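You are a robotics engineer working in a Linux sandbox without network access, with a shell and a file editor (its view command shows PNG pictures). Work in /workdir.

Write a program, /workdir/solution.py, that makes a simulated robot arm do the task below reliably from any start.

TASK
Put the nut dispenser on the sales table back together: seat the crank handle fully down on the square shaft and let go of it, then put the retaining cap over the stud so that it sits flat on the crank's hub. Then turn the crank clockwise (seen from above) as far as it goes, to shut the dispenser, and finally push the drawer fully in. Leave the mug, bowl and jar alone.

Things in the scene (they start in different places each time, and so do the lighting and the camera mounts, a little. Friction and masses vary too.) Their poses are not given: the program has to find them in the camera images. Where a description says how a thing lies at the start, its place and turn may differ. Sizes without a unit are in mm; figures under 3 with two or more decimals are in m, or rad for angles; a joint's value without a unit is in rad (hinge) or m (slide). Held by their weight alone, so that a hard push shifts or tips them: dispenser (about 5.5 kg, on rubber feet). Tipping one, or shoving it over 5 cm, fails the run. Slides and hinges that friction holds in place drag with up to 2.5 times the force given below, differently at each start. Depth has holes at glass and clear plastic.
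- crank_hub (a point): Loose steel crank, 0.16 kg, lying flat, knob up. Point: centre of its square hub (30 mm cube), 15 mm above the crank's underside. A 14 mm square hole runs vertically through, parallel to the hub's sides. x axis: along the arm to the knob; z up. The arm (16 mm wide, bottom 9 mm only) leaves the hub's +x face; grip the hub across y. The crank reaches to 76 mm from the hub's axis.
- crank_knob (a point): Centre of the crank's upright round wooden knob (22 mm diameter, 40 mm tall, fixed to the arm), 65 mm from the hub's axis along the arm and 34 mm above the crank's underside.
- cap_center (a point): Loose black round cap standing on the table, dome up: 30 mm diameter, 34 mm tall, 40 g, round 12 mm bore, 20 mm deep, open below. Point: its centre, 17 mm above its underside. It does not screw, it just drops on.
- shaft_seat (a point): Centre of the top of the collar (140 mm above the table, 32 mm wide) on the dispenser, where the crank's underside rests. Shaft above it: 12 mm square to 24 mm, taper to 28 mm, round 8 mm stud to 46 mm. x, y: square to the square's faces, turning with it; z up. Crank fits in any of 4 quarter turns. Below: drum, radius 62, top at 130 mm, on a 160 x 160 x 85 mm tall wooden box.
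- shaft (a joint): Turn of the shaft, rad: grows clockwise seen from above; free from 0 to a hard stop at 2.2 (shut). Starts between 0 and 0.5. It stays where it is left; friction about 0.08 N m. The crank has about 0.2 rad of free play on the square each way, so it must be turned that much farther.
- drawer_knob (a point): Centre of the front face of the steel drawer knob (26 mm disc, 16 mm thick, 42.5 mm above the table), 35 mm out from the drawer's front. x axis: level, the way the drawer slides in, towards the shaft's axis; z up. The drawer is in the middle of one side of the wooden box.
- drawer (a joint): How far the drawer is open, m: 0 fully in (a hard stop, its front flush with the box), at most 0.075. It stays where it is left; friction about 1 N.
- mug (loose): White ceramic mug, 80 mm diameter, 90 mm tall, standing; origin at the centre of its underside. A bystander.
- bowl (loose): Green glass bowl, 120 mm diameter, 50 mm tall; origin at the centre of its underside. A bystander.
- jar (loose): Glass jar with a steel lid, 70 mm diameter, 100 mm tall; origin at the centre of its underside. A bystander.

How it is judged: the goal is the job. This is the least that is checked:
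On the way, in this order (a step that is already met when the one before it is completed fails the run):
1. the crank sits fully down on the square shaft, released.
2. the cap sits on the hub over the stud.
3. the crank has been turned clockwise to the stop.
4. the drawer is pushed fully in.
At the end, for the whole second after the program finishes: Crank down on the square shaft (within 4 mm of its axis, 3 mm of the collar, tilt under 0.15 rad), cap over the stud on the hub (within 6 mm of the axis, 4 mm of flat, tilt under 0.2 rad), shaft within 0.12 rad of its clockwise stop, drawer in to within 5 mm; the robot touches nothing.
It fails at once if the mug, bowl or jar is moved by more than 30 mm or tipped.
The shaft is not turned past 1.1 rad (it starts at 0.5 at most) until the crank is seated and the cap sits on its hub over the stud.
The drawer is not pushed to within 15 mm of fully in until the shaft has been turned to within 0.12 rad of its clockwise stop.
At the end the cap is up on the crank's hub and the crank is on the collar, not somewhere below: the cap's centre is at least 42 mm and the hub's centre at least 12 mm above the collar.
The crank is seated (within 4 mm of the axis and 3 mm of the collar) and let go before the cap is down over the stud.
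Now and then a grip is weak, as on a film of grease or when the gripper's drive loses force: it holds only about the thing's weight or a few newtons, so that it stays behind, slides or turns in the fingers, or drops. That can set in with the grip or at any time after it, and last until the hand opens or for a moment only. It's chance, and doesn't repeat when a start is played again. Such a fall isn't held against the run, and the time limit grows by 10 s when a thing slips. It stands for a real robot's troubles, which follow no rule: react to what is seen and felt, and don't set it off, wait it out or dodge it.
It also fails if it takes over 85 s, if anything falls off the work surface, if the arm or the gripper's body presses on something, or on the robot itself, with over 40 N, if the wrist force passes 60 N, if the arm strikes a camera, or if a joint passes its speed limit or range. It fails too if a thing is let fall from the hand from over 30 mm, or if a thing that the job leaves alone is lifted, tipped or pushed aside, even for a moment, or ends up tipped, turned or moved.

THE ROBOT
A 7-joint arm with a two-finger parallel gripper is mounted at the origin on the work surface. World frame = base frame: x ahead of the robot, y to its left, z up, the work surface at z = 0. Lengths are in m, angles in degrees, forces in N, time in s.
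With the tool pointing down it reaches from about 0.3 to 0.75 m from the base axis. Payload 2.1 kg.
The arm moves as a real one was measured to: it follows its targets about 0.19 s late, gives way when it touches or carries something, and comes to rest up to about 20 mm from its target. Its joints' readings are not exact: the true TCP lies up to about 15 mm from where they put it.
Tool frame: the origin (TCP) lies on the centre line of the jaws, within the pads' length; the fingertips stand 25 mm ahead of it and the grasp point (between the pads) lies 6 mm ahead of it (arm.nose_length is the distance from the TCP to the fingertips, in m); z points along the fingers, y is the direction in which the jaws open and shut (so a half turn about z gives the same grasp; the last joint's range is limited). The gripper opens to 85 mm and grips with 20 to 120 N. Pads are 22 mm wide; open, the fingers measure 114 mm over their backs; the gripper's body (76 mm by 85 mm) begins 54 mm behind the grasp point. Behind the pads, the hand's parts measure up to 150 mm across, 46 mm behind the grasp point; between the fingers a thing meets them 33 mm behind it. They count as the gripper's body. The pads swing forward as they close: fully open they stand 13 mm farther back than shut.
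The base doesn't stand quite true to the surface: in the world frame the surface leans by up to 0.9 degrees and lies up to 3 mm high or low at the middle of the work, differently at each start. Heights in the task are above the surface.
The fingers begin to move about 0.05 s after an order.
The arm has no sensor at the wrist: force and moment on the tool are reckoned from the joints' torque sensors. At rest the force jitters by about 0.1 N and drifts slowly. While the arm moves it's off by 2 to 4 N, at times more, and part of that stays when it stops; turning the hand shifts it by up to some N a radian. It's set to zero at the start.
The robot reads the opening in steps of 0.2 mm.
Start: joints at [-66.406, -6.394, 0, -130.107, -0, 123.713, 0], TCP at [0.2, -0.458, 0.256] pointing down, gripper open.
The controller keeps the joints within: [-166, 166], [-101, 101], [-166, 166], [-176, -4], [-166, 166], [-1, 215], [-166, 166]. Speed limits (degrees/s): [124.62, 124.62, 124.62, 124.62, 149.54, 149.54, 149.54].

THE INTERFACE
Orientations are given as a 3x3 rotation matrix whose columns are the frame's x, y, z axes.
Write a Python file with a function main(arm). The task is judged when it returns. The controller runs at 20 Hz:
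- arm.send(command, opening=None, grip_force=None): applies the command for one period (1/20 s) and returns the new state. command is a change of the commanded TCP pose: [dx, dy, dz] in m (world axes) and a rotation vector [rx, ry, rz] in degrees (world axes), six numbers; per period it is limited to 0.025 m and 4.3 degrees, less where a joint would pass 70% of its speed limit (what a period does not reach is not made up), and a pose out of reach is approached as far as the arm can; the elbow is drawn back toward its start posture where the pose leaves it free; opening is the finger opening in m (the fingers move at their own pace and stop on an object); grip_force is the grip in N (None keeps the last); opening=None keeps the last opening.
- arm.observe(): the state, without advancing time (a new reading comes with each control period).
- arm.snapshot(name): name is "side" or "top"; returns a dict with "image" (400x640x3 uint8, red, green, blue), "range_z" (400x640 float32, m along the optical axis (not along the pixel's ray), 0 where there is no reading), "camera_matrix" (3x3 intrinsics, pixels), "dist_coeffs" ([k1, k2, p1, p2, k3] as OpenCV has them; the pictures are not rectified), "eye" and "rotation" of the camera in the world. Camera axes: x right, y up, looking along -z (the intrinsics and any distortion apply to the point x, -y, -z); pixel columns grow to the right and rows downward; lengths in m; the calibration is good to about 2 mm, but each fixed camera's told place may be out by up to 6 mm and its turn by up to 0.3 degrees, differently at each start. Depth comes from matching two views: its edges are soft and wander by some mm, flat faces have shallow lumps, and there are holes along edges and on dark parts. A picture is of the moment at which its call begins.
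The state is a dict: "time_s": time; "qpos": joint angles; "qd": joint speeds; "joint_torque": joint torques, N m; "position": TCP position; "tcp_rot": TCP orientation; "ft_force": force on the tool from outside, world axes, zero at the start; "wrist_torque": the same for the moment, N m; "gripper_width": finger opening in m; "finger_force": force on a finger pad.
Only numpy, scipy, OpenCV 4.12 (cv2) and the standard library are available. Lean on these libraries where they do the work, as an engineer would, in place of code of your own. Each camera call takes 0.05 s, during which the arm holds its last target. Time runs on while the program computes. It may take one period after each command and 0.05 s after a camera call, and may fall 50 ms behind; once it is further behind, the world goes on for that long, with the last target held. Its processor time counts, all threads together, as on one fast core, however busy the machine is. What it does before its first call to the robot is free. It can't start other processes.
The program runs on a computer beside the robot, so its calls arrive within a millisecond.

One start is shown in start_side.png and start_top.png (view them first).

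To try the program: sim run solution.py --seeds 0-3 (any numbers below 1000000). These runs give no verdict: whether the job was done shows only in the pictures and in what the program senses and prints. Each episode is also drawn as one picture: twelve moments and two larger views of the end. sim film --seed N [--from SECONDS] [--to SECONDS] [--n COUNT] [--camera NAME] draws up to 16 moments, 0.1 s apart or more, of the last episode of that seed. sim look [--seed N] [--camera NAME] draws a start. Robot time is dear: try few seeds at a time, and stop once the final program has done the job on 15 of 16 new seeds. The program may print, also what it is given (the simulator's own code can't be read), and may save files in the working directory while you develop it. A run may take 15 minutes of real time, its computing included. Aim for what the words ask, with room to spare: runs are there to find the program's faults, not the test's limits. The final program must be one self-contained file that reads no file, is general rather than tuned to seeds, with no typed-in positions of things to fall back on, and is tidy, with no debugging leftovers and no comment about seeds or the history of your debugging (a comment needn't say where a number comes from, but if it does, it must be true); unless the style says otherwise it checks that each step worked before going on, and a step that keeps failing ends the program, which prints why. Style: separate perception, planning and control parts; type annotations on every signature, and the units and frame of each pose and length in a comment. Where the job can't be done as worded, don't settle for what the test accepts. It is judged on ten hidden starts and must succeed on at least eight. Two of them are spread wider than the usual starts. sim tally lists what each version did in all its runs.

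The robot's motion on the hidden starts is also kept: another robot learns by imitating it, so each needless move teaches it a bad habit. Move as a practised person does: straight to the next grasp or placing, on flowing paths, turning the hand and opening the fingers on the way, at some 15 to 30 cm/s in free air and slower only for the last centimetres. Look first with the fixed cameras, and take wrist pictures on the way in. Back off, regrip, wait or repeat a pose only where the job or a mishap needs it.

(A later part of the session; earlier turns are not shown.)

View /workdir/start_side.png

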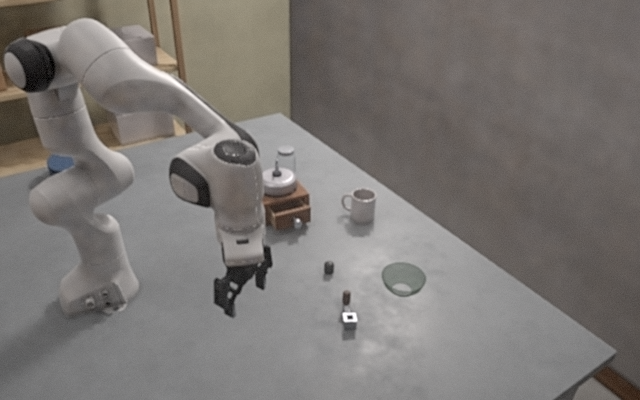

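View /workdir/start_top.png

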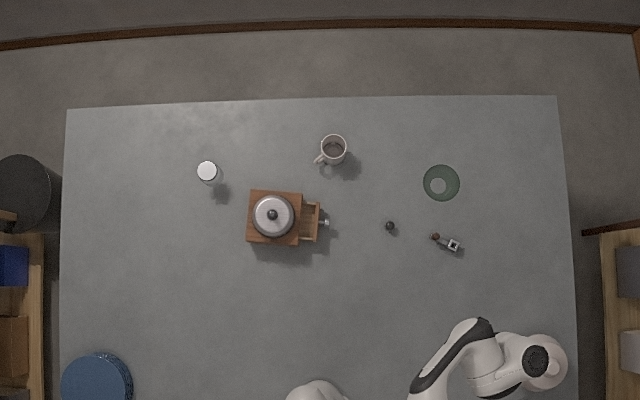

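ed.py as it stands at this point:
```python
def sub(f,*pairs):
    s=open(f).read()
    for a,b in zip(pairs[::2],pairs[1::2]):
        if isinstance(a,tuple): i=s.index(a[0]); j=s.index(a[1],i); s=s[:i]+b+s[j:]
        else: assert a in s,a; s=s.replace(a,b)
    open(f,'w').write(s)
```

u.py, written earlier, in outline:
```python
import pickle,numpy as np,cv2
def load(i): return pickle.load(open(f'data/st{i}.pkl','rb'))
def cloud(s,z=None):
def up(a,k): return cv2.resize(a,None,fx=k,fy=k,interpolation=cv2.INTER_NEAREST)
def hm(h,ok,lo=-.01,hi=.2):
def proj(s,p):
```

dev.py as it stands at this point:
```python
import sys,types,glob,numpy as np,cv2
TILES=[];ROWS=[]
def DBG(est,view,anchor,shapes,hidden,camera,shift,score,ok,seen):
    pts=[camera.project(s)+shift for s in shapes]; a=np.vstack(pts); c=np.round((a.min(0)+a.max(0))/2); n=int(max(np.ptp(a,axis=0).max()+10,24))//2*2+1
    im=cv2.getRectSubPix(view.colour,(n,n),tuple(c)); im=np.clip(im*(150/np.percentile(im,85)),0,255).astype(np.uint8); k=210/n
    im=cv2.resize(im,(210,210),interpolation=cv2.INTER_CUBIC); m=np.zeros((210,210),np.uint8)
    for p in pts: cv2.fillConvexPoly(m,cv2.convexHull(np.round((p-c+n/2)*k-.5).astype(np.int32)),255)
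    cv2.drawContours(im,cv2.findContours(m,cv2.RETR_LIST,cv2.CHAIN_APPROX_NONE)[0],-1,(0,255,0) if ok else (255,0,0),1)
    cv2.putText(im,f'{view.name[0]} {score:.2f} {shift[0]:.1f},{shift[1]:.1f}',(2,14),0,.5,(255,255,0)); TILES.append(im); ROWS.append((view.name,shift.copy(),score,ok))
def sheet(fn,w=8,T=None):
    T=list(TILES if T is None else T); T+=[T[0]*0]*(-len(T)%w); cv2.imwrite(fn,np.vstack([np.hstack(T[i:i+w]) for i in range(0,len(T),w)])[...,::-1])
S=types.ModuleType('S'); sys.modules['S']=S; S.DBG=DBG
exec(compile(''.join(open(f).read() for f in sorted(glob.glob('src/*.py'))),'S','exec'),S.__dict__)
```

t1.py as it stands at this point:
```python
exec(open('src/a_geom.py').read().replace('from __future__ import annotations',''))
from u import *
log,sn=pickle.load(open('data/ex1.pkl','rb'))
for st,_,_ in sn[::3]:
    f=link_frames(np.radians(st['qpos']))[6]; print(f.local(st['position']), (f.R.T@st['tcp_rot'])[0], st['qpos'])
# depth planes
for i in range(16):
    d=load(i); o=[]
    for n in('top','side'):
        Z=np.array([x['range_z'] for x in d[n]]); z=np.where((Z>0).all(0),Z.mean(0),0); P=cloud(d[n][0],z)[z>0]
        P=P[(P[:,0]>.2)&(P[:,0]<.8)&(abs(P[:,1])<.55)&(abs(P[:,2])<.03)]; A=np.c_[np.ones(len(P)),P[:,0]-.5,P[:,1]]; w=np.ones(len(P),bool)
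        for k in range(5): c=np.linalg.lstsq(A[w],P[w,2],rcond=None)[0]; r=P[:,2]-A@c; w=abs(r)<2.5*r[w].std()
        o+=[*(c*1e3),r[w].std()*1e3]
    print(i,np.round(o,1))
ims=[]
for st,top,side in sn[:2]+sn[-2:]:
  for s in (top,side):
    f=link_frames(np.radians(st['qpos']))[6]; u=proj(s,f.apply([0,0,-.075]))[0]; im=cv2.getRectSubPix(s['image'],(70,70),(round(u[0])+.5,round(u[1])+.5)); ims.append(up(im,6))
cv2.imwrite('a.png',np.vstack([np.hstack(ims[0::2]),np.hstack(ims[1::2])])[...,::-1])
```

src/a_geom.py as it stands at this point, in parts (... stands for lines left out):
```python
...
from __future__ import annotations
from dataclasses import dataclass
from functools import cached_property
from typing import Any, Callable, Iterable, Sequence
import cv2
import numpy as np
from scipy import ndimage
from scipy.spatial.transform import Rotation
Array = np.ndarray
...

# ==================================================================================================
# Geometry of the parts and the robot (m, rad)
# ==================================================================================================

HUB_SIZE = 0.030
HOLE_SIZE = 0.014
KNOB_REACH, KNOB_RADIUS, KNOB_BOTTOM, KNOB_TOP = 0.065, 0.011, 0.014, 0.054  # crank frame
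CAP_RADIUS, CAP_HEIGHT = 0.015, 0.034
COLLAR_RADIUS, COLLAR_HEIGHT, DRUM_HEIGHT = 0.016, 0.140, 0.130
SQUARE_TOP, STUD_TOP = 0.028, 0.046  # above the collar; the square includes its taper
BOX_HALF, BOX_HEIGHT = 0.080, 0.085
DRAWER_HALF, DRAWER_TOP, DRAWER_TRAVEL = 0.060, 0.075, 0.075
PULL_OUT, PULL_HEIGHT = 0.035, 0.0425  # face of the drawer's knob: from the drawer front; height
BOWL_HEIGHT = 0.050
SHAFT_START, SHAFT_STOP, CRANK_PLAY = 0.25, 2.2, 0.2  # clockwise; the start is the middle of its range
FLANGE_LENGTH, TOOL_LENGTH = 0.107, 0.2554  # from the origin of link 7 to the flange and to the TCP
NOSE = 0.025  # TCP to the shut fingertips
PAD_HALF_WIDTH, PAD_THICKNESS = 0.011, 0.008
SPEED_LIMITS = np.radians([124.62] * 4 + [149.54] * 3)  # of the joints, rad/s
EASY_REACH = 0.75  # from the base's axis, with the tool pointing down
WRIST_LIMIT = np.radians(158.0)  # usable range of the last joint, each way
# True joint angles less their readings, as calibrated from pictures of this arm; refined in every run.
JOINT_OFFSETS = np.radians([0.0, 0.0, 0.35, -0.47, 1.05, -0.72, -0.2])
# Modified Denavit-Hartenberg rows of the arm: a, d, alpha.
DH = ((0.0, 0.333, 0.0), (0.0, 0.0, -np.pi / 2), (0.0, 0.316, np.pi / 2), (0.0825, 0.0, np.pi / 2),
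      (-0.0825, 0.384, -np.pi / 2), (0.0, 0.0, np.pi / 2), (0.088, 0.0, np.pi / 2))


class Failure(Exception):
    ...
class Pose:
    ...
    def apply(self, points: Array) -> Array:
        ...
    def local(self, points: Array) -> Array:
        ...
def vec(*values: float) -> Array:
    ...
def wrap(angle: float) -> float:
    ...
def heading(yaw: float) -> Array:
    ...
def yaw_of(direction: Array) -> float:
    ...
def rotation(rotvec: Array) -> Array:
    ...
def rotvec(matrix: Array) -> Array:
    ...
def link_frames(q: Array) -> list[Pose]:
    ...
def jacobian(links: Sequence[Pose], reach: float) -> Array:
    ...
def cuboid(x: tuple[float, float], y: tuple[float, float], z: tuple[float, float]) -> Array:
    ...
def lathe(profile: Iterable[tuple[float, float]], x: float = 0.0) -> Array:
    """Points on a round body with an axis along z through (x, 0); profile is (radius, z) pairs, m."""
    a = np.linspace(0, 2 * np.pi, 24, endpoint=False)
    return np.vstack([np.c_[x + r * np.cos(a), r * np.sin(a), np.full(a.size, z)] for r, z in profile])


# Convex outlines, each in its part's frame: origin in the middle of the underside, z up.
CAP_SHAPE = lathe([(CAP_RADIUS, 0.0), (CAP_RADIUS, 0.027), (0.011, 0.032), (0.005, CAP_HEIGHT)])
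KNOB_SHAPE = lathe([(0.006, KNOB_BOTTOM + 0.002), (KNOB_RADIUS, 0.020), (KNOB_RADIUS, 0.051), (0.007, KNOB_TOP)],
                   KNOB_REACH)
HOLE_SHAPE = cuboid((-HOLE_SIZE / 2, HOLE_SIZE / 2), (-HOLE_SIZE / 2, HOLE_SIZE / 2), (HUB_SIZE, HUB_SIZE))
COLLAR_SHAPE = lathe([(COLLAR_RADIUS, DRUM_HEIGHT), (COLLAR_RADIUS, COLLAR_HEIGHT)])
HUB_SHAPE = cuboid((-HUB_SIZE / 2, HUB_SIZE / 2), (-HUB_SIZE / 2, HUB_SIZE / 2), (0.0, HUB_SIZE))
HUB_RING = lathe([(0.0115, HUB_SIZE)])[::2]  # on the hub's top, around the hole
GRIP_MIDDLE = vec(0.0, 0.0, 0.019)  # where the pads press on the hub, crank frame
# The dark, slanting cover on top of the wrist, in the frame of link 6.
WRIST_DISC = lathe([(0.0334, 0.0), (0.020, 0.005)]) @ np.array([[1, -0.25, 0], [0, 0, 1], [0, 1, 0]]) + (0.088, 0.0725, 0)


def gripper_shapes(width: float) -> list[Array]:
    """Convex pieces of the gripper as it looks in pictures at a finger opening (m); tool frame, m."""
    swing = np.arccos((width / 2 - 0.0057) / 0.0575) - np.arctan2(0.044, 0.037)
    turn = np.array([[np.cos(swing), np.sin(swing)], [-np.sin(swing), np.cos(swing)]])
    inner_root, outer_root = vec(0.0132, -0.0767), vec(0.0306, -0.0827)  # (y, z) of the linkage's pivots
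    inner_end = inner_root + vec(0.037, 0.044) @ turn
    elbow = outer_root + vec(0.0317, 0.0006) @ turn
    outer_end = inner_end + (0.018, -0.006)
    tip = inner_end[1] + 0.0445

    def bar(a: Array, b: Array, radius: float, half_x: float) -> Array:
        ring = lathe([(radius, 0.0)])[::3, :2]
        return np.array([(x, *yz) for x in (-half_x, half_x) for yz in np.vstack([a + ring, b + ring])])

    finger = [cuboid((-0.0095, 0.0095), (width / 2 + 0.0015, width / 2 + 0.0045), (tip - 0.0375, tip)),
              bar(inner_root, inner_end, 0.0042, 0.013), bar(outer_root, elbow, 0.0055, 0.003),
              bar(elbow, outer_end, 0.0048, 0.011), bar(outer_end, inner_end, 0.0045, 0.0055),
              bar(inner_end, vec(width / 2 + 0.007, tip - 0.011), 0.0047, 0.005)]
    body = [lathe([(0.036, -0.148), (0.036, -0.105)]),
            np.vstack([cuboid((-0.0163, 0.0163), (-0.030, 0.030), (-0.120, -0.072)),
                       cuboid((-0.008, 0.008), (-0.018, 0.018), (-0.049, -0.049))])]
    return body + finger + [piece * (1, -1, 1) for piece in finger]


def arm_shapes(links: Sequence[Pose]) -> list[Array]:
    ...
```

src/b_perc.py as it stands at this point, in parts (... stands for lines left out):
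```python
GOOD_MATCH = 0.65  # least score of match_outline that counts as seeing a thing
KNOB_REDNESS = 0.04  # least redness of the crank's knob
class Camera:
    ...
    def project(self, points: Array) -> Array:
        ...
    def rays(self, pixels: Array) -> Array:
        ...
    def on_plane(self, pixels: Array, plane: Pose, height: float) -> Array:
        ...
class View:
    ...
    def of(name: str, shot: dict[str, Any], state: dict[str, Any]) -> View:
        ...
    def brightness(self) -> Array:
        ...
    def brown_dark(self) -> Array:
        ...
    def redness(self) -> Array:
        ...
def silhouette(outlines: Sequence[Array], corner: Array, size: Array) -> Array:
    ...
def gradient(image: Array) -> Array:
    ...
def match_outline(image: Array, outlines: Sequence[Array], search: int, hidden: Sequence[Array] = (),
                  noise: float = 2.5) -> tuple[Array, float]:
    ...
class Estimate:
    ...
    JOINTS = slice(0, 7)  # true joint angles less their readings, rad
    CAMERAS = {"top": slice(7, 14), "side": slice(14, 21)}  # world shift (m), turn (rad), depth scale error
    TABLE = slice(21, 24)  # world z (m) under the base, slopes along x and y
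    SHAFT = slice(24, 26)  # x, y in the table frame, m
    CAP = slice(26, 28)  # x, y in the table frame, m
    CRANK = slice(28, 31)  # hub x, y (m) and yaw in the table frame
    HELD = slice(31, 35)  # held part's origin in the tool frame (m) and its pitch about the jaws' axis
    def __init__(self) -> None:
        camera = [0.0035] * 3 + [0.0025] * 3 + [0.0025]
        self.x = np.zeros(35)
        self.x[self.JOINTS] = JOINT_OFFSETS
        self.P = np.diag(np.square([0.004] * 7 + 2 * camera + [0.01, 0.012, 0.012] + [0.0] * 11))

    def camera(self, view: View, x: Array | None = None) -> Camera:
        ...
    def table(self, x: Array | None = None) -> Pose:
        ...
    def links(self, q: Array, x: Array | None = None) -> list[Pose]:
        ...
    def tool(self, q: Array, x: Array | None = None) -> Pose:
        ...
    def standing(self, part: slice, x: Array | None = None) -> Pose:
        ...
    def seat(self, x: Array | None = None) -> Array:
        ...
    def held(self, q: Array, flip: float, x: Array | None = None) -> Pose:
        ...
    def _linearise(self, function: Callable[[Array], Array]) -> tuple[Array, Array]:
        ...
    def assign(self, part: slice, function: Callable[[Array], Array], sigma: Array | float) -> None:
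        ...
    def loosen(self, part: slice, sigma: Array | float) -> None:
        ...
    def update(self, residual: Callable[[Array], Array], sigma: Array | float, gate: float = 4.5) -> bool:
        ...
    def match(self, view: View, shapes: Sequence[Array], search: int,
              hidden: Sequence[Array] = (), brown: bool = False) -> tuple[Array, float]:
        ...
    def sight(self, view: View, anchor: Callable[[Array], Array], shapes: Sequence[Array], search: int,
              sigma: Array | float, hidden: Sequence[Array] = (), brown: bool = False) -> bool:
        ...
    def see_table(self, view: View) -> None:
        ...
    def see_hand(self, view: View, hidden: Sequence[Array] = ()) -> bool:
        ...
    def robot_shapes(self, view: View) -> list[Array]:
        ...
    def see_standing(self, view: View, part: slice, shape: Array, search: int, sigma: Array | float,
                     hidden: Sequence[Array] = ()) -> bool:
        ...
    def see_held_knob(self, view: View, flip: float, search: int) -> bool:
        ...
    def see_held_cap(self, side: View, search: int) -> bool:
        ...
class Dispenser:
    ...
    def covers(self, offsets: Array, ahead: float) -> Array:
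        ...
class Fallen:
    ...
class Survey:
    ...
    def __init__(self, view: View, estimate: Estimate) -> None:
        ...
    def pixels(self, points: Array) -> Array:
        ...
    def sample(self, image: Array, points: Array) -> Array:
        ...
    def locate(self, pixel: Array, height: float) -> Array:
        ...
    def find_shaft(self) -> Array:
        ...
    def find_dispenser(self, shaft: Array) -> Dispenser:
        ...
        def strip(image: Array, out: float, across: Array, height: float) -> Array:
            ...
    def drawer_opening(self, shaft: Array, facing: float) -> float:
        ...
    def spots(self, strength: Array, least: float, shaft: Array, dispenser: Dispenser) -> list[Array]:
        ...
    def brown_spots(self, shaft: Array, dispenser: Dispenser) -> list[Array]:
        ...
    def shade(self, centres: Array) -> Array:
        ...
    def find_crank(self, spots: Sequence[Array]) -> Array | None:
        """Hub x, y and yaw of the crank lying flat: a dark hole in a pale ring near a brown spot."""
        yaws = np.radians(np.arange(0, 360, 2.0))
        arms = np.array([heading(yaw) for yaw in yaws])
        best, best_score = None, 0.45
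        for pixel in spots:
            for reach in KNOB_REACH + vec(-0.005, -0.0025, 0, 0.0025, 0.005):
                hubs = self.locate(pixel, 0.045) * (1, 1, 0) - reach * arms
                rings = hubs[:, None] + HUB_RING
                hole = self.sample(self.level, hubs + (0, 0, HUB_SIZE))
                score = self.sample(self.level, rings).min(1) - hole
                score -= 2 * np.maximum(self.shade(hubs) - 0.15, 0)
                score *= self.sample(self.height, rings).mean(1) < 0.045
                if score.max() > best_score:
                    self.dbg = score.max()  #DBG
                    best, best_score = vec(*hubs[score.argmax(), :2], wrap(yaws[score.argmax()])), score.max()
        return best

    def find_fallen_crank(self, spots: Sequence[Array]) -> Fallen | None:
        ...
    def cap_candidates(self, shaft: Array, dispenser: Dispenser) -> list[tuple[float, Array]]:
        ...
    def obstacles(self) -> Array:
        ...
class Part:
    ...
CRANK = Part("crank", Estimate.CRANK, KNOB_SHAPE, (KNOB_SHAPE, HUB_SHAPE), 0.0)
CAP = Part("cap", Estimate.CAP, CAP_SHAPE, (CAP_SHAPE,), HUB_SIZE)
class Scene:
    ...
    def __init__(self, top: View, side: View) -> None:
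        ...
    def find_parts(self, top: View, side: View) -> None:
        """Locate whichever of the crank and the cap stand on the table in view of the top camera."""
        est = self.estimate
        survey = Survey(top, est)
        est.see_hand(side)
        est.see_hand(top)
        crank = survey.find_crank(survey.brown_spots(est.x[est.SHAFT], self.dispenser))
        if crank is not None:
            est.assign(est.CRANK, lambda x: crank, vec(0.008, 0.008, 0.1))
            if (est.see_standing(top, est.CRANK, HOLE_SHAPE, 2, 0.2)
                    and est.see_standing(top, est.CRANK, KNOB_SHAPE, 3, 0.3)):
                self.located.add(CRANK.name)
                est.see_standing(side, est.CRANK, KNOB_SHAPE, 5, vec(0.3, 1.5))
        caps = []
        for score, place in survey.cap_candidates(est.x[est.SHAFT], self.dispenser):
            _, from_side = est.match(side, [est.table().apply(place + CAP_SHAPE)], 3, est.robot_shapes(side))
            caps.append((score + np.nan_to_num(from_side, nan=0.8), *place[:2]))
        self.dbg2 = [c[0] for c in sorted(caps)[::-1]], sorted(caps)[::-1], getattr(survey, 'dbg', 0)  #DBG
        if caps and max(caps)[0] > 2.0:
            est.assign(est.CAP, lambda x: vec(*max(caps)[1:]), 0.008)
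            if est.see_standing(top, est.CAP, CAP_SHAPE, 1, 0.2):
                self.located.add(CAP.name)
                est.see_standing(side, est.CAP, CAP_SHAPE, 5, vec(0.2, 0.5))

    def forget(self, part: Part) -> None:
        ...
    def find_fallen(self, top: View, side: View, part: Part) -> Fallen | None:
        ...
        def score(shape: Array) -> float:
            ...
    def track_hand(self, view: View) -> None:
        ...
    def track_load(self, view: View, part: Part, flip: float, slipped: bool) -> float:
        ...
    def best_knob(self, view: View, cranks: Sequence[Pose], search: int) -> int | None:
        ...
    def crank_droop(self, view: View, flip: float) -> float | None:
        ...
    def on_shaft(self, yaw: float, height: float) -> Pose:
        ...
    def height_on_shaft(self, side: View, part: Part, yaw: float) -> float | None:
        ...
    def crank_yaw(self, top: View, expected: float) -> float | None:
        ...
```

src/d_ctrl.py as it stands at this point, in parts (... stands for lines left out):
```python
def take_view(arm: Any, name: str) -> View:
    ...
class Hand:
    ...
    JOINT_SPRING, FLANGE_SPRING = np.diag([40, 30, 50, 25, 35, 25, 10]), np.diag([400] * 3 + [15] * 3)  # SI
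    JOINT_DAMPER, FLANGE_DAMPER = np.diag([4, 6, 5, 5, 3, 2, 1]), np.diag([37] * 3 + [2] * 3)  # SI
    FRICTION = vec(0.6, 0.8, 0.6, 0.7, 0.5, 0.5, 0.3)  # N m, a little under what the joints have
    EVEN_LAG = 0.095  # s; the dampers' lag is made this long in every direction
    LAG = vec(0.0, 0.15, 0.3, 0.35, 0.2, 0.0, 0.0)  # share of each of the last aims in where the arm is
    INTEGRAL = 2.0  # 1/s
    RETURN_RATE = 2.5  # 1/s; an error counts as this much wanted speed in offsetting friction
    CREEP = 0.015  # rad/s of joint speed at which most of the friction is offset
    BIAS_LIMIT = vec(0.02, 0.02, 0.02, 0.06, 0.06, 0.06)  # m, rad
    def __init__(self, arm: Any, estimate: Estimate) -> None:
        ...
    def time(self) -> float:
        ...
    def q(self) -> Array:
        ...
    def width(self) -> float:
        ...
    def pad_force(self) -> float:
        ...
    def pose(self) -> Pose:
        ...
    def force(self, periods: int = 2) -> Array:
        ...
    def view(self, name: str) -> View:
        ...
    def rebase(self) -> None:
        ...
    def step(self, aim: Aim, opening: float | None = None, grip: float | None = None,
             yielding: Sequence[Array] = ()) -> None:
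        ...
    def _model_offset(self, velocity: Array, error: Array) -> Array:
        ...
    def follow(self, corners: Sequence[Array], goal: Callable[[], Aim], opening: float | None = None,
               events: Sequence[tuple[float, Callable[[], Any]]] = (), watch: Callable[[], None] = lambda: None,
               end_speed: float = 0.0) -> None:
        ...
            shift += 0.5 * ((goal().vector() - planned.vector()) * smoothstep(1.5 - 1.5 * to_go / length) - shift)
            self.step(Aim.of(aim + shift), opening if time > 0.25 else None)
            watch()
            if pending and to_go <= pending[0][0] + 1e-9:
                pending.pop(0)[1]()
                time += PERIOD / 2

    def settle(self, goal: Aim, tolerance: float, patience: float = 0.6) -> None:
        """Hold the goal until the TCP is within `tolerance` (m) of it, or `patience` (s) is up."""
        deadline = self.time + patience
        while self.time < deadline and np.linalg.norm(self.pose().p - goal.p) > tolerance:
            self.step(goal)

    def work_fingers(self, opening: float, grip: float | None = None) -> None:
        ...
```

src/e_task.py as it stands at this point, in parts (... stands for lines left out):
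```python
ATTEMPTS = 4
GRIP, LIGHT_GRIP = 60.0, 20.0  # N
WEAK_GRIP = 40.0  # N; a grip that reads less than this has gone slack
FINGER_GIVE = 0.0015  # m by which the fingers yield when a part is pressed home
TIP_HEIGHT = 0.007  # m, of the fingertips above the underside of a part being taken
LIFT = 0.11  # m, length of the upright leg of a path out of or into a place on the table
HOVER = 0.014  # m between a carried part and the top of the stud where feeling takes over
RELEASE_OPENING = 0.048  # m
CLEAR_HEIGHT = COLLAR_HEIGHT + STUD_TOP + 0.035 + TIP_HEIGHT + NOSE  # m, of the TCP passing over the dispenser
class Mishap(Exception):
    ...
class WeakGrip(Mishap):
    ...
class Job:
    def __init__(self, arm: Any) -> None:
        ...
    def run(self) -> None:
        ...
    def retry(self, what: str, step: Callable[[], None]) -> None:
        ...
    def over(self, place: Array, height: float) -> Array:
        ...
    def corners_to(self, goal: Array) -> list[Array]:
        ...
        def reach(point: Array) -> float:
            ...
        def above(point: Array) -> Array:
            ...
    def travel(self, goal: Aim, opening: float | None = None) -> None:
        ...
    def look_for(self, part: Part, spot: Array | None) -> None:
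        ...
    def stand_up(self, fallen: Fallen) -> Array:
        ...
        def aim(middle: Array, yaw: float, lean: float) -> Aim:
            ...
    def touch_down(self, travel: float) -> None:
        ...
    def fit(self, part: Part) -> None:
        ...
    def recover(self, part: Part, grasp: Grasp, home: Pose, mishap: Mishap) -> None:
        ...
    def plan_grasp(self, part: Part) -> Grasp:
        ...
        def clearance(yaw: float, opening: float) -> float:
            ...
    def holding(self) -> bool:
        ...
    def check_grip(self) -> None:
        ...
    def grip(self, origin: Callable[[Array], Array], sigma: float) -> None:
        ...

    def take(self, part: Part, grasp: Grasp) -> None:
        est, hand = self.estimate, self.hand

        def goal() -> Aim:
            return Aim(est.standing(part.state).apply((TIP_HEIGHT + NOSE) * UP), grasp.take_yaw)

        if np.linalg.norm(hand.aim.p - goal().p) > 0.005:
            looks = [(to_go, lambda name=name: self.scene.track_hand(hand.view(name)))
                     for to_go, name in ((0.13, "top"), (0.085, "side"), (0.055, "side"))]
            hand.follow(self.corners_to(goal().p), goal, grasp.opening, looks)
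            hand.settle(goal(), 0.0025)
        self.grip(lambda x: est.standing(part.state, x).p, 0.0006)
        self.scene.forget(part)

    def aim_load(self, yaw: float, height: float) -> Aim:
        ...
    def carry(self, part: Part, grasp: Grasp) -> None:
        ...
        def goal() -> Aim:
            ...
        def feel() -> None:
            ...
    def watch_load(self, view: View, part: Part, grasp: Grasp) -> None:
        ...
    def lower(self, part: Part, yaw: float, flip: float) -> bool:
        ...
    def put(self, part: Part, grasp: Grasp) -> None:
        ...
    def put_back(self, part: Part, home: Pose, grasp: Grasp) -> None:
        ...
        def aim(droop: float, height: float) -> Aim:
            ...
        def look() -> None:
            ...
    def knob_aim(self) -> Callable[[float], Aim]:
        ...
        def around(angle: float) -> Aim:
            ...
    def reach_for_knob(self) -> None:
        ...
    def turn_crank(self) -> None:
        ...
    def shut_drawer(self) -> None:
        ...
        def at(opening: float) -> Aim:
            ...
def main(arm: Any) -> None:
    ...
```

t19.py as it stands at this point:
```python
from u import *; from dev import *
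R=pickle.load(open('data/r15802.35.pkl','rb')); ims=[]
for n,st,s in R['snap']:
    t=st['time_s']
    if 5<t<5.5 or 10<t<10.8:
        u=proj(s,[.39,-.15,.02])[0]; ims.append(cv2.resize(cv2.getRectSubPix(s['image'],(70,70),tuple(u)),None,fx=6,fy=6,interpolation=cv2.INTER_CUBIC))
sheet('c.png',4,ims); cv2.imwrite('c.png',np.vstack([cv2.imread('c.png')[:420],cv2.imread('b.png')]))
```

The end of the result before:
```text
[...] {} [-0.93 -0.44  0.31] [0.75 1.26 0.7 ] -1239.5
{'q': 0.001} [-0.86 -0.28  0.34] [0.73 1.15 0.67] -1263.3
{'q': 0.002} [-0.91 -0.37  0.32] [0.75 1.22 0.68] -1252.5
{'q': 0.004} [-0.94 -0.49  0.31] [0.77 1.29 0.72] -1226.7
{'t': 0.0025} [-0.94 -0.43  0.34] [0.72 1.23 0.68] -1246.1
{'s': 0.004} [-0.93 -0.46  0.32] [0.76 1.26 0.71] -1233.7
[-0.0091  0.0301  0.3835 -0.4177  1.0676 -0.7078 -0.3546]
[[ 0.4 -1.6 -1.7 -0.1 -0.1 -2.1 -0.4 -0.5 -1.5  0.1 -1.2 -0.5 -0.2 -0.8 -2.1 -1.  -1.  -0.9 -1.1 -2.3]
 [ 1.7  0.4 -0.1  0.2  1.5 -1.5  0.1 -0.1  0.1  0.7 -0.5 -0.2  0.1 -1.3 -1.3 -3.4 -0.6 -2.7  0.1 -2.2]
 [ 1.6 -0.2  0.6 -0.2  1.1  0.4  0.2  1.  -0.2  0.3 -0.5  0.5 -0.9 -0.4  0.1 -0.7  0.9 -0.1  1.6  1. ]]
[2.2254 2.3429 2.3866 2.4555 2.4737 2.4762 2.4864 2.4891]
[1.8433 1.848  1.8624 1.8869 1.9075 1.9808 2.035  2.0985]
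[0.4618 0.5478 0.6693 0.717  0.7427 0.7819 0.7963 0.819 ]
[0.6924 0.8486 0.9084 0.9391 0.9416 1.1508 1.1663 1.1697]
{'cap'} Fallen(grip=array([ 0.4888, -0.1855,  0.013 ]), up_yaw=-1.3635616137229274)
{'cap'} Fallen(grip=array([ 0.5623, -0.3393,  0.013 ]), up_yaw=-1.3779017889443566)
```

```bash
cd /workdir; python3 - <<'E'
from ed import sub
sub('src/a_geom.py',"(0.088, 0.0725, 0)","(0.0886, 0.0718, 0.0005)","WRIST_DISC = lathe([(0.0334, 0.0), (0.020, 0.005)]) @ np.array([[1, -0.25, 0], [0, 0, 1], [0, 1, 0]]) + (0.0886, 0.0718, 0.0005)","WRIST_DISC = (lathe([(0.0334, 0.0), (0.020, 0.005)]) @ np.array([[1, -0.25, 0], [0, 0, 1], [0, 1, 0]])\n              + (0.0886, 0.0718, 0.0005))",
"[0.0, 0.0, 0.35, -0.47, 1.05, -0.72, -0.2]","[0.0, 0.03, 0.38, -0.44, 1.07, -0.71, -0.3]",
"    return body + finger + [piece * (1, -1, 1) for piece in finger]","    return [piece - (0, 0, 0.0007) for piece in body + finger + [piece * (1, -1, 1) for piece in finger]]",
("KNOB_SHAPE = ","HOLE_SHAPE"),"KNOB_SHAPE = lathe([(0.006, 0.0147), (KNOB_RADIUS, 0.0187), (KNOB_RADIUS, 0.0497), (0.007, 0.0527)], KNOB_REACH)\n",
"KNOB_REACH, KNOB_RADIUS, KNOB_BOTTOM, KNOB_TOP = 0.065, 0.011, 0.014, 0.054","KNOB_REACH, KNOB_RADIUS, KNOB_TOP = 0.065, 0.011, 0.054")
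sub('src/b_perc.py',"[0.004] * 7","[0.003] * 7")
sub('src/d_ctrl.py',"patience: float = 0.6) -> None:","watch: Callable[[], None] = lambda: None) -> None:","or `patience` (s) is up","or for 0.6 s at most","self.time + patience","self.time + 0.6","            self.step(goal)\n","            self.step(goal)\n            watch()\n")
sub('src/e_task.py',"""goal, grasp.opening, looks)
            hand.settle(goal(), 0.0025)""","""goal, grasp.opening, looks, guard)
            hand.settle(goal(), 0.0025, guard)""",
"        if np.linalg.norm(hand.aim.p - goal().p) > 0.005:\n",'''        def guard() -> None:
            if hand.pose().p[2] < goal().p[2] + 0.06 and (hand.force() - zero)[2] > 10.0:
                hand.rebase()
                raise Mishap(f"the fingers came down on something beside the {part.name}")

        zero = hand.force(6)
        if np.linalg.norm(hand.aim.p - goal().p) > 0.005:
''',
"        zero = hand.force(6)\n        if np","        zero = hand.force()\n        if np")
E
cat > t21.py <<'E'
from u import *; from dev import *
V=lambda s:S.View.of(s[0],s[2],s[1]); sn=pickle.load(open('data/r15802.35.pkl','rb'))['snap']; k=[i for i,s in enumerate(sn) if 5<s[1]['time_s']<5.5][0]
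sc=S.Scene(V(sn[0]),V(sn[1])); sc.forget(S.CRANK); sc.find_parts(V(sn[k]),V(sn[k+1])); print(sc.located,sc.find_fallen(V(sn[k]),V(sn[k+1]),S.CRANK))
E
python3 t21.py; python3 build.py; echo '[2,1.25,1.6,0.036]' > inj.json;  sim run devrun.py --seeds 21-24 | grep -v -e printed -e "inside" -e extra; rm inj.json
```

```text
{'crank', 'cap'} None
seed 21: ran (27.05 s, 0.15 s of it while the program computed)
  peaks (forces smoothed over 0.04 s; joint_speed as a share of its limit): {'wrist_N': 10.95, 'joint_speed': 0.46}
      0.2 survey -1.8 0.067 [ 0.5586  0.0785  0.6555 -0.2673  0.5328 -0.3312 -1.1824]
      3.1 grip 0.029 [0.0009 0.0001 0.0325]
      8.2 down  [ 0.0003 -0.0004 -0.0017] search 0.0 twist 0.0 held [ 0.0023 -0.      0.0316 -0.0032]
     11.7 grip 0.0274 [ 0.0011 -0.0003  0.0341]
    At 12.4 s, attempt 1 to put the cap on: the grip on the cap fell to 15 N.
     12.8 grip 0.0274 [-0.0001  0.0009  0.0353]
     16.9 down SLIPPED [ 0.0008 -0.0002  0.0026] search 0.0 twist 0.0 held [0.0018 0.     0.0359 0.    ]
     20.9 stop -0.2028 -0.4981 6.5768
     24.9 shut 0.0006 -0.0235 7.3771 0.0 0.0325
    Done: the crank and the cap are on, the dispenser is shut and the drawer is in.
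    data/r16037.25.pkl
seed 22: ran (32.61 s, 0.36 s of it while the program computed)
  peaks (forces smoothed over 0.04 s; joint_speed as a share of its limit): {'wrist_N': 11.67, 'joint_speed': 0.44}
      0.2 survey -1.45 0.067 [ 0.6425  0.1565  0.5407 -0.3412  0.4767 -0.3782 -0.6788]
      2.8 grip 0.029 [0.0003 0.0001 0.0324]
      8.6 down SLIPPED [ 0.0005 -0.0003 -0.0009] search 0.0 twist 0.05 held [ 0.0003  0.      0.0347 -0.034 ]
     12.7 grip 0.0283 [0.0008 0.0006 0.0344]
     15.3 look {'cap'} None (1.9288243055343628, array([1.36, 1.37, 1.44, 1.66, 1.7 , 1.5 , 1.4 , 1.36, 1.34, 1.41, 1.51, 1.44, 1.43, 1.45, 1.41, 1.6 , 1.69, 1.5 , 1.38, 1.33, 1.31, 1.4 , 1.47, 1.42]))
    At 15.3 s, attempt 1 to put the cap on: the fingers are 34 mm apart, so they don't hold the part.
     17.8 grip 0.0281 [ 0.0003 -0.001   0.0327]
     22.2 down  [ 0.0004 -0.0003 -0.001 ] search 0.0 twist 0.0 held [ 0.0008 -0.      0.0301  0.    ]
     26.4 stop -0.2472 -0.5644 6.617
     30.4 shut -0.0006 -0.0287 7.5642 0.0 0.0325
    Done: the crank and the cap are on, the dispenser is shut and the drawer is in.
    data/r16041.85.pkl
seed 23: ran (27.73 s, 0.13 s of it while the program computed)
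  peaks (forces smoothed over 0.04 s; joint_speed as a share of its limit): {'wrist_N': 11.7, 'joint_speed': 0.49}
      0.2 survey -1.8 0.062 [ 0.6916  0.1445  0.6172 -0.1985  0.5209 -0.223  -0.8931]
      3.2 grip 0.029 [ 0.0006 -0.0001  0.0318]
      8.3 down  [ 0.     -0.0005 -0.0007] search 0.0 twist 0.0 held [0.0009 0.     0.0301 0.0043]
     12.3 grip 0.0278 [0.0009 0.0005 0.0346]
    At 12.9 s, attempt 1 to put the cap on: the grip on the cap fell to 38 N.
     13.2 grip 0.0274 [-0.0004  0.0007  0.0347]
     17.5 down SLIPPED [ 0.0006 -0.0012 -0.007 ] search 0.0 twist 0.0 held [ 0.0012 -0.      0.0313  0.    ]
     21.7 stop -0.195 -0.5315 6.5347
     25.5 shut 0.0007 -0.0231 7.1128 0.0 0.0325
    Done: the crank and the cap are on, the dispenser is shut and the drawer is in.
    data/r16050.50.pkl
seed 24: ran (42.52 s, 0.62 s of it while the program computed)
  peaks (forces smoothed over 0.04 s; joint_speed as a share of its limit): {'wrist_N': 10.21, 'joint_speed': 0.6}
      0.2 survey -1.55 0.057 [ 0.5093  0.1793  0.5705 -0.2925  0.5445 -0.4315  1.1018]
      3.0 grip 0.029 [-0.0004 -0.0011  0.0325]
      8.7 down  [-0.0005  0.0001 -0.0005] search 0.0 twist 0.0 held [ 0.0006  0.      0.0328 -0.0034]
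     12.6 grip 0.0278 [0.0008 0.0005 0.0339]
     15.2 look {'cap'} Fallen(grip=array([ 0.5726, -0.1438,  0.015 ]), up_yaw=1.3089969389957472) (1.5809292197227478, array([1.3 , 1.24, 1.27, 1.44, 1.75, 1.93, 1.84, 1.6 , 1.43, 1.39, 1.45, 1.42, 1.35, 1.29, 1.28, 1.44, 1.73, 1.96, 1.88, 1.59, 1.42, 1.4 , 1.44, 1.39]))
    At 15.2 s the cap lies on its side; standing it up.
     22.1 touch 0.0405 [ 0.5523 -0.1403  0.0266] 0.027
     25.6 look {'cap'} None (1.7999409437179565, array([1.29, 1.35, 1.38, 1.53, 1.63, 1.52, 1.48, 1.38, 1.31, 1.33, 1.36, 1.32, 1.39, 1.42, 1.41, 1.53, 1.66, 1.55, 1.5 , 1.38, 1.31, 1.3 , 1.33, 1.23]))
    At 25.6 s, attempt 1 to put the cap on: the fingers are 36 mm apart, so they don't hold the part.
     28.2 grip 0.0281 [-0.0006  0.0002  0.0326]
     32.0 down  [ 0.0003 -0.      0.0002] search 0.0 twist 0.0 held [-0.0008  0.      0.0304  0.    ]
     36.2 stop -0.2147 -0.5308 6.4089
     40.3 shut -0.0017 -0.0263 7.1609 3.1416 0.0325
    Done: the crank and the cap are on, the dispenser is shut and the drawer is in.
    data/r16053.69.pkl
seed 21 drawn, picture: /workdir/pics/film_113_21.png
seed 22 drawn, picture: /workdir/pics/film_113_22.png
seed 23 drawn, picture: /workdir/pics/film_113_23.png
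seed 24 drawn, picture: /workdir/pics/film_113_24.png
4 run
```

```bash
cd /workdir; cat >> t21.py <<'E'
print(sc.dbg2[2],ROWS[-6:]); sheet('b.png')
for f,a,b in (('16037.25',11.5,17),('16050.50',12,17.6),('16041.85',2.5,8.6)):
    print([round(l[0]['finger_force']) for l in pickle.load(open(f'data/r{f}.pkl','rb'))['log'] if a<l[0]['time_s']<b])
E
python3 t21.py
```

View /workdir/b.png

```text
{'cap', 'crank'} None
1.6698422 [('top', array([-0.4312,  0.0623]), 1.0235631465911865, True), ('top', array([-1.3814, -1.6161]), 0.7238402366638184, True), ('top', array([-0.1481,  0.2133]), 0.9072208404541016, True), ('side', array([0.6918, 5.5268]), 0.8335738778114319, True), ('top', array([ 0.1919, -0.0236]), 0.9554626941680908, True), ('side', array([-0.1396, -0.4622]), 1.1449010372161865, True)]
[39, 59, 59, 59, 59, 48, 15, 13, 13, 12, 12, 12, 12, 12, 12, 12, 0, 0, 0, 0, 0, 0, 49, 60, 60, 60, 60, 60, 60, 60, 60, 60, 60, 60, 60, 60, 60, 60, 60, 60, 60, 60, 60, 60, 60, 60, 60, 60, 60, 20, 5, 4, 61, 61, 61, 61, 61, 61, 61, 61, 61, 61, 61, 61, 61, 61, 61, 61, 61, 61, 61, 61, 61, 61, 61, 61, 61, 61, 61, 61, 61, 61, 61, 61, 61, 61, 61, 61, 61, 61, 61, 61, 61, 61, 61, 61, 61, 62, 62, 62, 62, 62, 0]
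[0, 0, 0, 52, 59, 59, 59, 44, 38, 18, 17, 17, 17, 17, 17, 17, 0, 0, 0, 0, 0, 0, 49, 60, 60, 60, 60, 60, 60, 60, 60, 60, 60, 60, 60, 60, 60, 60, 60, 30, 9, 8, 8, 8, 8, 8, 8, 8, 8, 8, 8, 8, 8, 8, 8, 8, 8, 8, 8, 8, 8, 8, 8, 8, 8, 8, 8, 8, 8, 8, 8, 8, 8, 8, 8, 8, 8, 8, 8, 8, 8, 8, 8, 8, 8, 8, 8, 8, 8, 8, 8, 8, 8, 8, 8, 8, 8, 8, 8, 8, 8, 8, 8, 8, 59, 0]
[0, 0, 0, 0, 60, 60, 60, 60, 60, 60, 60, 60, 60, 61, 21, 62, 66, 66, 66, 66, 66, 66, 66, 66, 66, 66, 66, 66, 66, 66, 66, 66, 66, 66, 66, 66, 66, 66, 66, 66, 66, 66, 67, 67, 67, 67, 67, 67, 67, 67, 67, 67, 67, 67, 67, 67, 67, 67, 67, 67, 67, 67, 67, 67, 67, 67, 67, 67, 67, 67, 67, 67, 67, 67, 67, 67, 67, 67, 67, 67, 67, 67, 67, 67, 67, 67, 67, 67, 67, 67, 67, 67, 67, 67, 67, 67, 67, 67, 67, 67, 67, 67, 67, 67, 67, 67, 67, 67, 67, 67, 67, 67, 67, 67, 67, 67]
```

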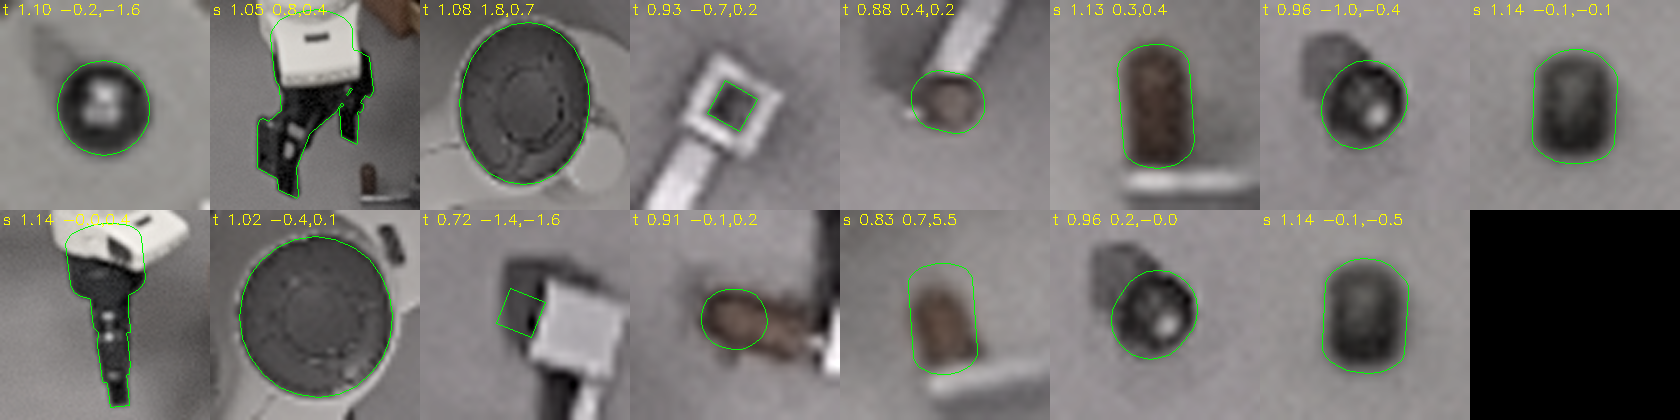

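```bash
cd /workdir; python3 - <<'E'
from ed import sub
sub('src/b_perc.py',"hole = self.sample(self.level, hubs + (0, 0, HUB_SIZE))","hole = np.median(self.sample(self.level, hubs[:, None] + HUB_RING * (0.3, 0.3, 1)), axis=1)","best, best_score = None, 0.45","best, best_score = None, 0.35")
E
python3 t21.py | head -2 | cut -c1-150;  python3 t14.py | tail -9
cat > t22.py <<'E'
from t14 import *
sn=pickle.load(open('data/r16053.69.pkl','rb'))['snap']; k=[i for i,s in enumerate(sn) if 14.6<s[1]['time_s']<15.3 and s[0]=='top'][-1]; tp,sd=V(sn[k]),V(sn[k+1])
sc=S.Scene(V(sn[0]),V(sn[1])); sc.find_parts(tp,sd); scs=[(S.Scene(t,s),t,s) for _,t,s in D[::4]]
for z0,r in ((.029,.005),(.027,.007),(.024,.010),(.021,.013),(.019,.015)):
  for R in (.015,.0143):
    a=np.linspace(0,np.pi/2,5); S.CAP_SHAPE=S.lathe([(R,0)]+[(R-r*R/.015*(1-np.cos(x)),z0+r*np.sin(x)) for x in a]); sc.find_fallen(tp,sd,S.CAP); st,l=sc.dbg; g=[]
    for c,t,s in scs: c.find_fallen(t,s,S.CAP); g.append((c.dbg[0],c.dbg[0]-c.dbg[1].max()))
    print(z0,R,round(st,2),l[17],l[5],np.mean(g,0).round(2),np.min(g,0).round(2))
sheet('a.png',2,[cv2.resize(cv2.getRectSubPix(v.colour,(30,30),tuple(sc.estimate.camera(v).project(sc.estimate.standing(S.Estimate.CAP).p))),None,fx=16,fy=16,interpolation=cv2.INTER_CUBIC).clip(0,170)*1.5 for v in (tp,sd)])
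E
python3 t22.py 2>/dev/null
```

View /workdir/a.png

```text
{'cap'} Fallen(grip=array([ 0.3899, -0.141 ,  0.013 ]), up_yaw=1.363676021207656)
0 [('top', array([-0.9885, -0.3332]), 0.9638040065765381, True), ('side', array([-0.0888, -0.0859]), 1.1398725509643555, True), ('side', array([-0.059
  0.18  0.19  0.19  0.19  0.19  0.2   0.2   0.21  0.21  0.21  0.21  0.21  0.21  0.22  0.22  0.22  0.22  0.22  0.22  0.23  0.23  0.23  0.23  0.23  0.23  0.24  0.24  0.24
  0.24  0.24  0.25  0.25  0.25  0.25  0.25  0.26  0.26  0.26  0.26  0.26  0.27  0.27  0.27  0.27  0.27  0.27  0.28  0.28  0.28  0.28  0.29  0.29  0.29  0.3   0.3   0.32
  0.34]
[2.2256 2.3415 2.3861 2.452  2.4731 2.4761 2.4853 2.4884]
[1.8475 1.8513 1.8624 1.8875 1.9075 1.9811 2.0351 2.0964]
[0.4634 0.5473 0.6691 0.7179 0.7336 0.7813 0.7949 0.8238]
[0.7647 0.7989 0.8098 0.8832 0.9137 0.9596 0.9952 1.0768]
{'cap'} Fallen(grip=array([ 0.4888, -0.1858,  0.013 ]), up_yaw=-1.3635054448510768)
{'cap'} Fallen(grip=array([ 0.5613, -0.3397,  0.013 ]), up_yaw=-1.3779476294577435)
0.029 0.015 1.55 1.92 1.92 [2.02 0.23] [1.79 0.07]
0.029 0.0143 1.55 1.96 1.96 [2.12 0.28] [1.88 0.14]
0.027 0.015 1.55 1.94 1.93 [2.06 0.24] [1.8  0.08]
0.027 0.0143 1.57 1.98 1.97 [2.16 0.28] [1.89 0.15]
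0.024 0.015 1.57 1.96 1.94 [2.11 0.23] [1.83 0.1 ]
0.024 0.0143 1.59 2.0 1.96 [2.19 0.28] [1.91 0.16]
0.021 0.015 1.61 1.97 1.92 [2.15 0.23] [1.85 0.14]
0.021 0.0143 1.61 1.99 1.93 [2.22 0.25] [1.92 0.16]
0.019 0.015 1.62 1.96 1.89 [2.17 0.21] [1.87 0.14]
0.019 0.0143 1.62 1.96 1.88 [2.22 0.23] [1.93 0.15]
```

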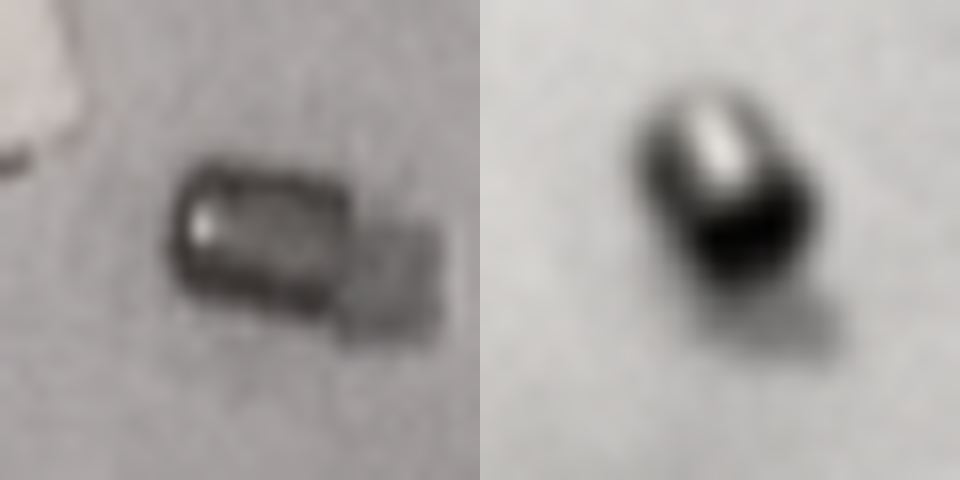

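```bash
cd /workdir; python3 - <<'E'
from ed import sub
sub('src/a_geom.py',("CAP_SHAPE = ","KNOB_SHAPE"),"CAP_SHAPE = lathe([(0.0145, 0.0), (0.0145, 0.021), (0.0135, 0.026), (0.011, 0.030), (0.007, 0.033), (0.002, CAP_HEIGHT)])\n")
sub('src/b_perc.py',"max(caps)[0] > 2.0:","max(caps)[0] > (1.7 if crank is None else 2.0):  # the crank's dark places score up to about 2")
E
OMP_NUM_THREADS=1 python3 t12.py | sed -n '4,8p'; python3 t14.py | grep -v '^ ' | head -9|cut -c1-120; python3 build.py; echo '[1,1.1,1.45,0.03025]' > inj.json;  sim run devrun.py --seeds 25-26 | grep -v -e printed -e "inside" -e extra; rm inj.json
cat devrun.py > devoff.py; cat >> devoff.py <<'E'
_al=Job.aim_load; _lo=Job.lower
def _lower(self,part,yaw,flip):
    self.estimate.x[24:26]+= vec(.004,.005) if part is CRANK else vec(-.003,.003)
    return _lo(self,part,yaw,flip)
Job.lower=_lower
E
sim run devoff.py --seeds 16,20 | grep -v -e printed
```

```text
[-0.27  0.09  0.32  0.49 -0.01 -0.16  1.13  0.36  0.21  3.18 -3.71  8.75 -6.39 -2.58] [0.49 0.88 0.45 0.74 0.16 0.55 0.57 0.79 0.58 0.79 0.71 0.95 1.   1.41]
[-0.18 -0.16  0.01  0.31 -0.02  0.19  1.5   0.1   0.26  3.32 -3.91  9.46 -6.19 -2.39] [0.48 0.89 0.45 0.75 0.16 0.56 0.58 0.79 0.57 0.77 0.71 0.93 0.97 1.38]
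[-0.12 -0.01  0.08  0.28 -0.01 -0.03  1.47  0.44  0.24  3.02 -3.97  9.32 -5.92 -2.49] [0.48 0.9  0.45 0.75 0.17 0.54 0.56 0.77 0.58 0.78 0.71 0.95 1.01 1.3 ]
{} [-0.74 -0.39  0.31] [0.77 1.21 0.69] -1368.6
{'q': 0.001} [-0.7  -0.27  0.32] [0.76 1.1  0.65] -1395.3
[0.9261 0.9992 0.9581 0.8288 0.8792 0.7711 0.839  0.9054]
[   0.4426   -0.029     0.4993   -0.3648    0.3139   -0.447  -105.        0.04  ]
[  0.7013   0.2698   0.6979  -0.0771   0.6733  -0.1574 -73.       0.068 ]
[0.04 0.04 0.1  0.14 0.14 0.15 0.16 0.16 0.16 0.17 0.17 0.17 0.18 0.19 0.19 0.19 0.19 0.2  0.2  0.21 0.21 0.21 0.21 0.21
[2.3357 2.409  2.4481 2.5054 2.5094 2.5331 2.5463 2.5517]
[1.8167 1.833  1.8448 1.856  1.8889 1.9028 1.988  2.0082]
[0.6326 0.6537 0.7929 0.8267 0.8648 0.88   0.8977 0.9203]
[0.7647 0.7989 0.8098 0.8832 0.9137 0.9596 0.9952 1.0768]
{'cap'} Fallen(grip=array([ 0.4888, -0.1854,  0.013 ]), up_yaw=-1.3631280855412484)
seed 25: ran (25.9 s, 0.1 s of it while the program computed)
  peaks (forces smoothed over 0.04 s; joint_speed as a share of its limit): {'wrist_N': 10.16, 'joint_speed': 0.45}
      0.2 survey -1.66 0.043 [ 0.4229 -0.0169  0.5346 -0.1657  0.5467 -0.2356 -0.6716]
      3.2 grip 0.029 [0.0008 0.     0.0323]
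    At 4.3 s, attempt 1 to seat the crank: the grip on the crank fell to 38 N.
      4.6 grip 0.0287 [ 0.0004 -0.      0.034 ]
      9.7 down  [-0.0002 -0.0008 -0.0017] search 0.0 twist 0.0 held [ 0.002  -0.      0.0335 -0.0007]
     12.6 grip 0.0276 [ 0.0011 -0.0007  0.0338]
     16.1 down  [ 0.001   0.0004 -0.0012] search 0.0 twist 0.0 held [ 0.0009 -0.      0.0324  0.    ]
     20.1 stop -0.1818 -0.4335 6.559
     23.7 shut -0.0007 -0.02 7.5355 0.0 0.0325
    Done: the crank and the cap are on, the dispenser is shut and the drawer is in.
    data/r16316.95.pkl
seed 26: ran (46.01 s, 0.31 s of it while the program computed)
  peaks (forces smoothed over 0.04 s; joint_speed as a share of its limit): {'wrist_N': 10.27, 'joint_speed': 0.64}
      0.2 survey -1.47 0.054 [ 0.5948  0.147   0.6255 -0.2946  0.4539 -0.389   0.9511]
      2.7 grip 0.0287 [ 0.0001 -0.0002  0.0318]
      5.5 look {'cap'} Fallen(grip=array([ 0.555 , -0.2918,  0.013 ]), up_yaw=-0.40805369332255026) None
    At 5.5 s the crank lies on its side; standing it up.
     12.2 touch 0.024 [ 0.4719 -0.232   0.0399] 0.0197
     15.6 look {'crank', 'cap'} None None
    At 15.6 s, attempt 1 to seat the crank: the fingers are 24 mm apart, so they don't hold the part.
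     18.5 grip 0.0287 [0.0002 0.0003 0.0327]
     27.4 down  [-0.0015 -0.0028 -0.0014] search 0.0 twist 3.75 held [0.0007 0.     0.0339 0.0013]
     31.2 grip 0.0278 [0.0011 0.0002 0.0344]
     35.6 down  [ 0.0006 -0.0006 -0.0004] search 0.0 twist 0.0 held [ 0.0021 -0.      0.0324  0.    ]
     39.7 stop -0.1858 -0.5548 6.7612
     43.8 shut 0.0004 -0.0255 7.2384 0.0 0.0325
    Done: the crank and the cap are on, the dispenser is shut and the drawer is in.
    data/r16338.19.pkl
seed 25 drawn, picture: /workdir/pics/film_115_25.png
seed 26 drawn, picture: /workdir/pics/film_115_26.png
2 run
seed 16: ran (42.25 s, 0.1 s of it while the program computed)
  peaks (forces smoothed over 0.04 s; joint_speed as a share of its limit): {'wrist_N': 8.62, 'joint_speed': 0.48}
      0.2 survey -1.66 0.047 [ 0.4858  0.2405  0.65   -0.1807  0.5653 -0.2779  0.7049]
      3.4 grip 0.029 [0.0009 0.0003 0.0323]
      9.7 inside [-0.0038 -0.0065  0.    ] 1.85
     11.2 down  [-0.0037 -0.0048 -0.0008] search 1.85 twist 0.0 held [ 0.0014 -0.      0.0331 -0.002 ]
     11.3 extra 0.0
     15.0 grip 0.0274 [0.0011 0.0004 0.0343]
     21.1 inside [-0.0004 -0.0067  0.    ] 2.0
     21.6 down  [-0.001  -0.0065 -0.    ] search 2.0 twist 0.0 held [ 0.0016 -0.      0.0334  0.    ]
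     23.2 extra 0.0
     25.6 stop -0.1485 -0.4352 6.4619
     28.7 shut 0.0059 -0.0048 8.3864 0.0 0.0325
    At 29.5 s, attempt 1 to shut the drawer: the drawer was not felt to stop flush with the box, but 6 mm from there.
     32.5 shut 0.0056 -0.0013 8.2991 0.0 0.0325
    At 33.3 s, attempt 2 to shut the drawer: the drawer was not felt to stop flush with the box, but 6 mm from there.
     36.3 shut 0.0056 -0.0013 9.3009 0.0 0.0325
    At 37.1 s, attempt 3 to shut the drawer: the drawer was not felt to stop flush with the box, but 6 mm from there.
     40.1 shut 0.0059 -0.003 8.4459 0.0 0.0325
    At 41.0 s, attempt 4 to shut the drawer: the drawer was not felt to stop flush with the box, but 6 mm from there.
    Stopped: could not shut the drawer in 4 attempts.
    data/r16382.03.pkl
seed 20: ran (75.84 s, 0.54 s of it while the program computed)
  peaks (forces smoothed over 0.04 s; joint_speed as a share of its limit): {'wrist_N': 22.15, 'joint_speed': 0.5}
      0.2 survey -1.55 0.042 [ 0.6153  0.0537  0.67   -0.2016  0.3883 -0.3305  2.6409]
      2.6 grip 0.029 [0.     0.     0.0316]
      8.5 inside [-0.0046 -0.0053  0.    ] 1.75
      9.7 down  [-0.005  -0.0052  0.0004] search 1.75 twist 0.0 held [0.0004 0.     0.0324 0.0018]
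      9.9 extra 0.0
     13.1 grip 0.0274 [0.0012 0.0003 0.0346]
     23.7 put_back 0.0
     26.5 look {'cap'} None (2.245665431022644, array([1.57, 1.68, 1.85, 2.08, 2.07, 1.85, 1.7 , 1.65, 1.64, 1.65, 1.61, 1.57, 1.6 , 1.69, 1.87, 2.06, 2.04, 1.86, 1.69, 1.61, 1.56, 1.62, 1.63, 1.59]))
    At 26.5 s, attempt 1 to put the cap on: the cap does not go down over the stud.
     29.2 grip 0.0274 [0.0014 0.0007 0.0335]
     40.0 put_back 0.0
     42.8 look {'cap'} None (2.2562873363494873, array([1.59, 1.69, 1.89, 2.1 , 2.08, 1.86, 1.72, 1.65, 1.65, 1.68, 1.65, 1.6 , 1.63, 1.7 , 1.89, 2.06, 2.05, 1.87, 1.72, 1.6 , 1.59, 1.66, 1.63, 1.59]))
    At 42.8 s, attempt 2 to put the cap on: the cap does not go down over the stud.
     45.4 grip 0.0274 [0.0014 0.0007 0.0335]
     50.3 inside [-0.0047  0.0029 -0.0001] 1.3
     50.8 down  [-0.0037  0.0031 -0.0006] search 1.3 twist 0.0 held [ 0.0017 -0.      0.0326  0.    ]
     52.4 extra 0.0
     54.6 stop -0.0664 -0.369 8.3877
     59.0 shut 0.0124 -0.0412 2.1315 0.0 0.0325
    At 59.8 s, attempt 1 to shut the drawer: the drawer was not felt to stop flush with the box, but 12 mm from there.
     63.9 shut 0.0122 -0.0412 2.3341 0.0 0.0325
    At 64.7 s, attempt 2 to shut the drawer: the drawer was not felt to stop flush with the box, but 12 mm from there.
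     68.8 shut 0.012 -0.0412 2.344 0.0 0.0325
    At 69.6 s, attempt 3 to shut the drawer: the drawer was not felt to stop flush with the box, but 12 mm from there.
     73.7 shut 0.0119 -0.0412 3.914 0.0 0.0325
    At 74.5 s, attempt 4 to shut the drawer: the drawer was not felt to stop flush with the box, but 12 mm from there.
    Stopped: could not shut the drawer in 4 attempts.
    data/r16430.68.pkl
seed 16 drawn, picture: /workdir/pics/film_117_16.png
seed 20 drawn, picture: /workdir/pics/film_117_20.png
2 run
```

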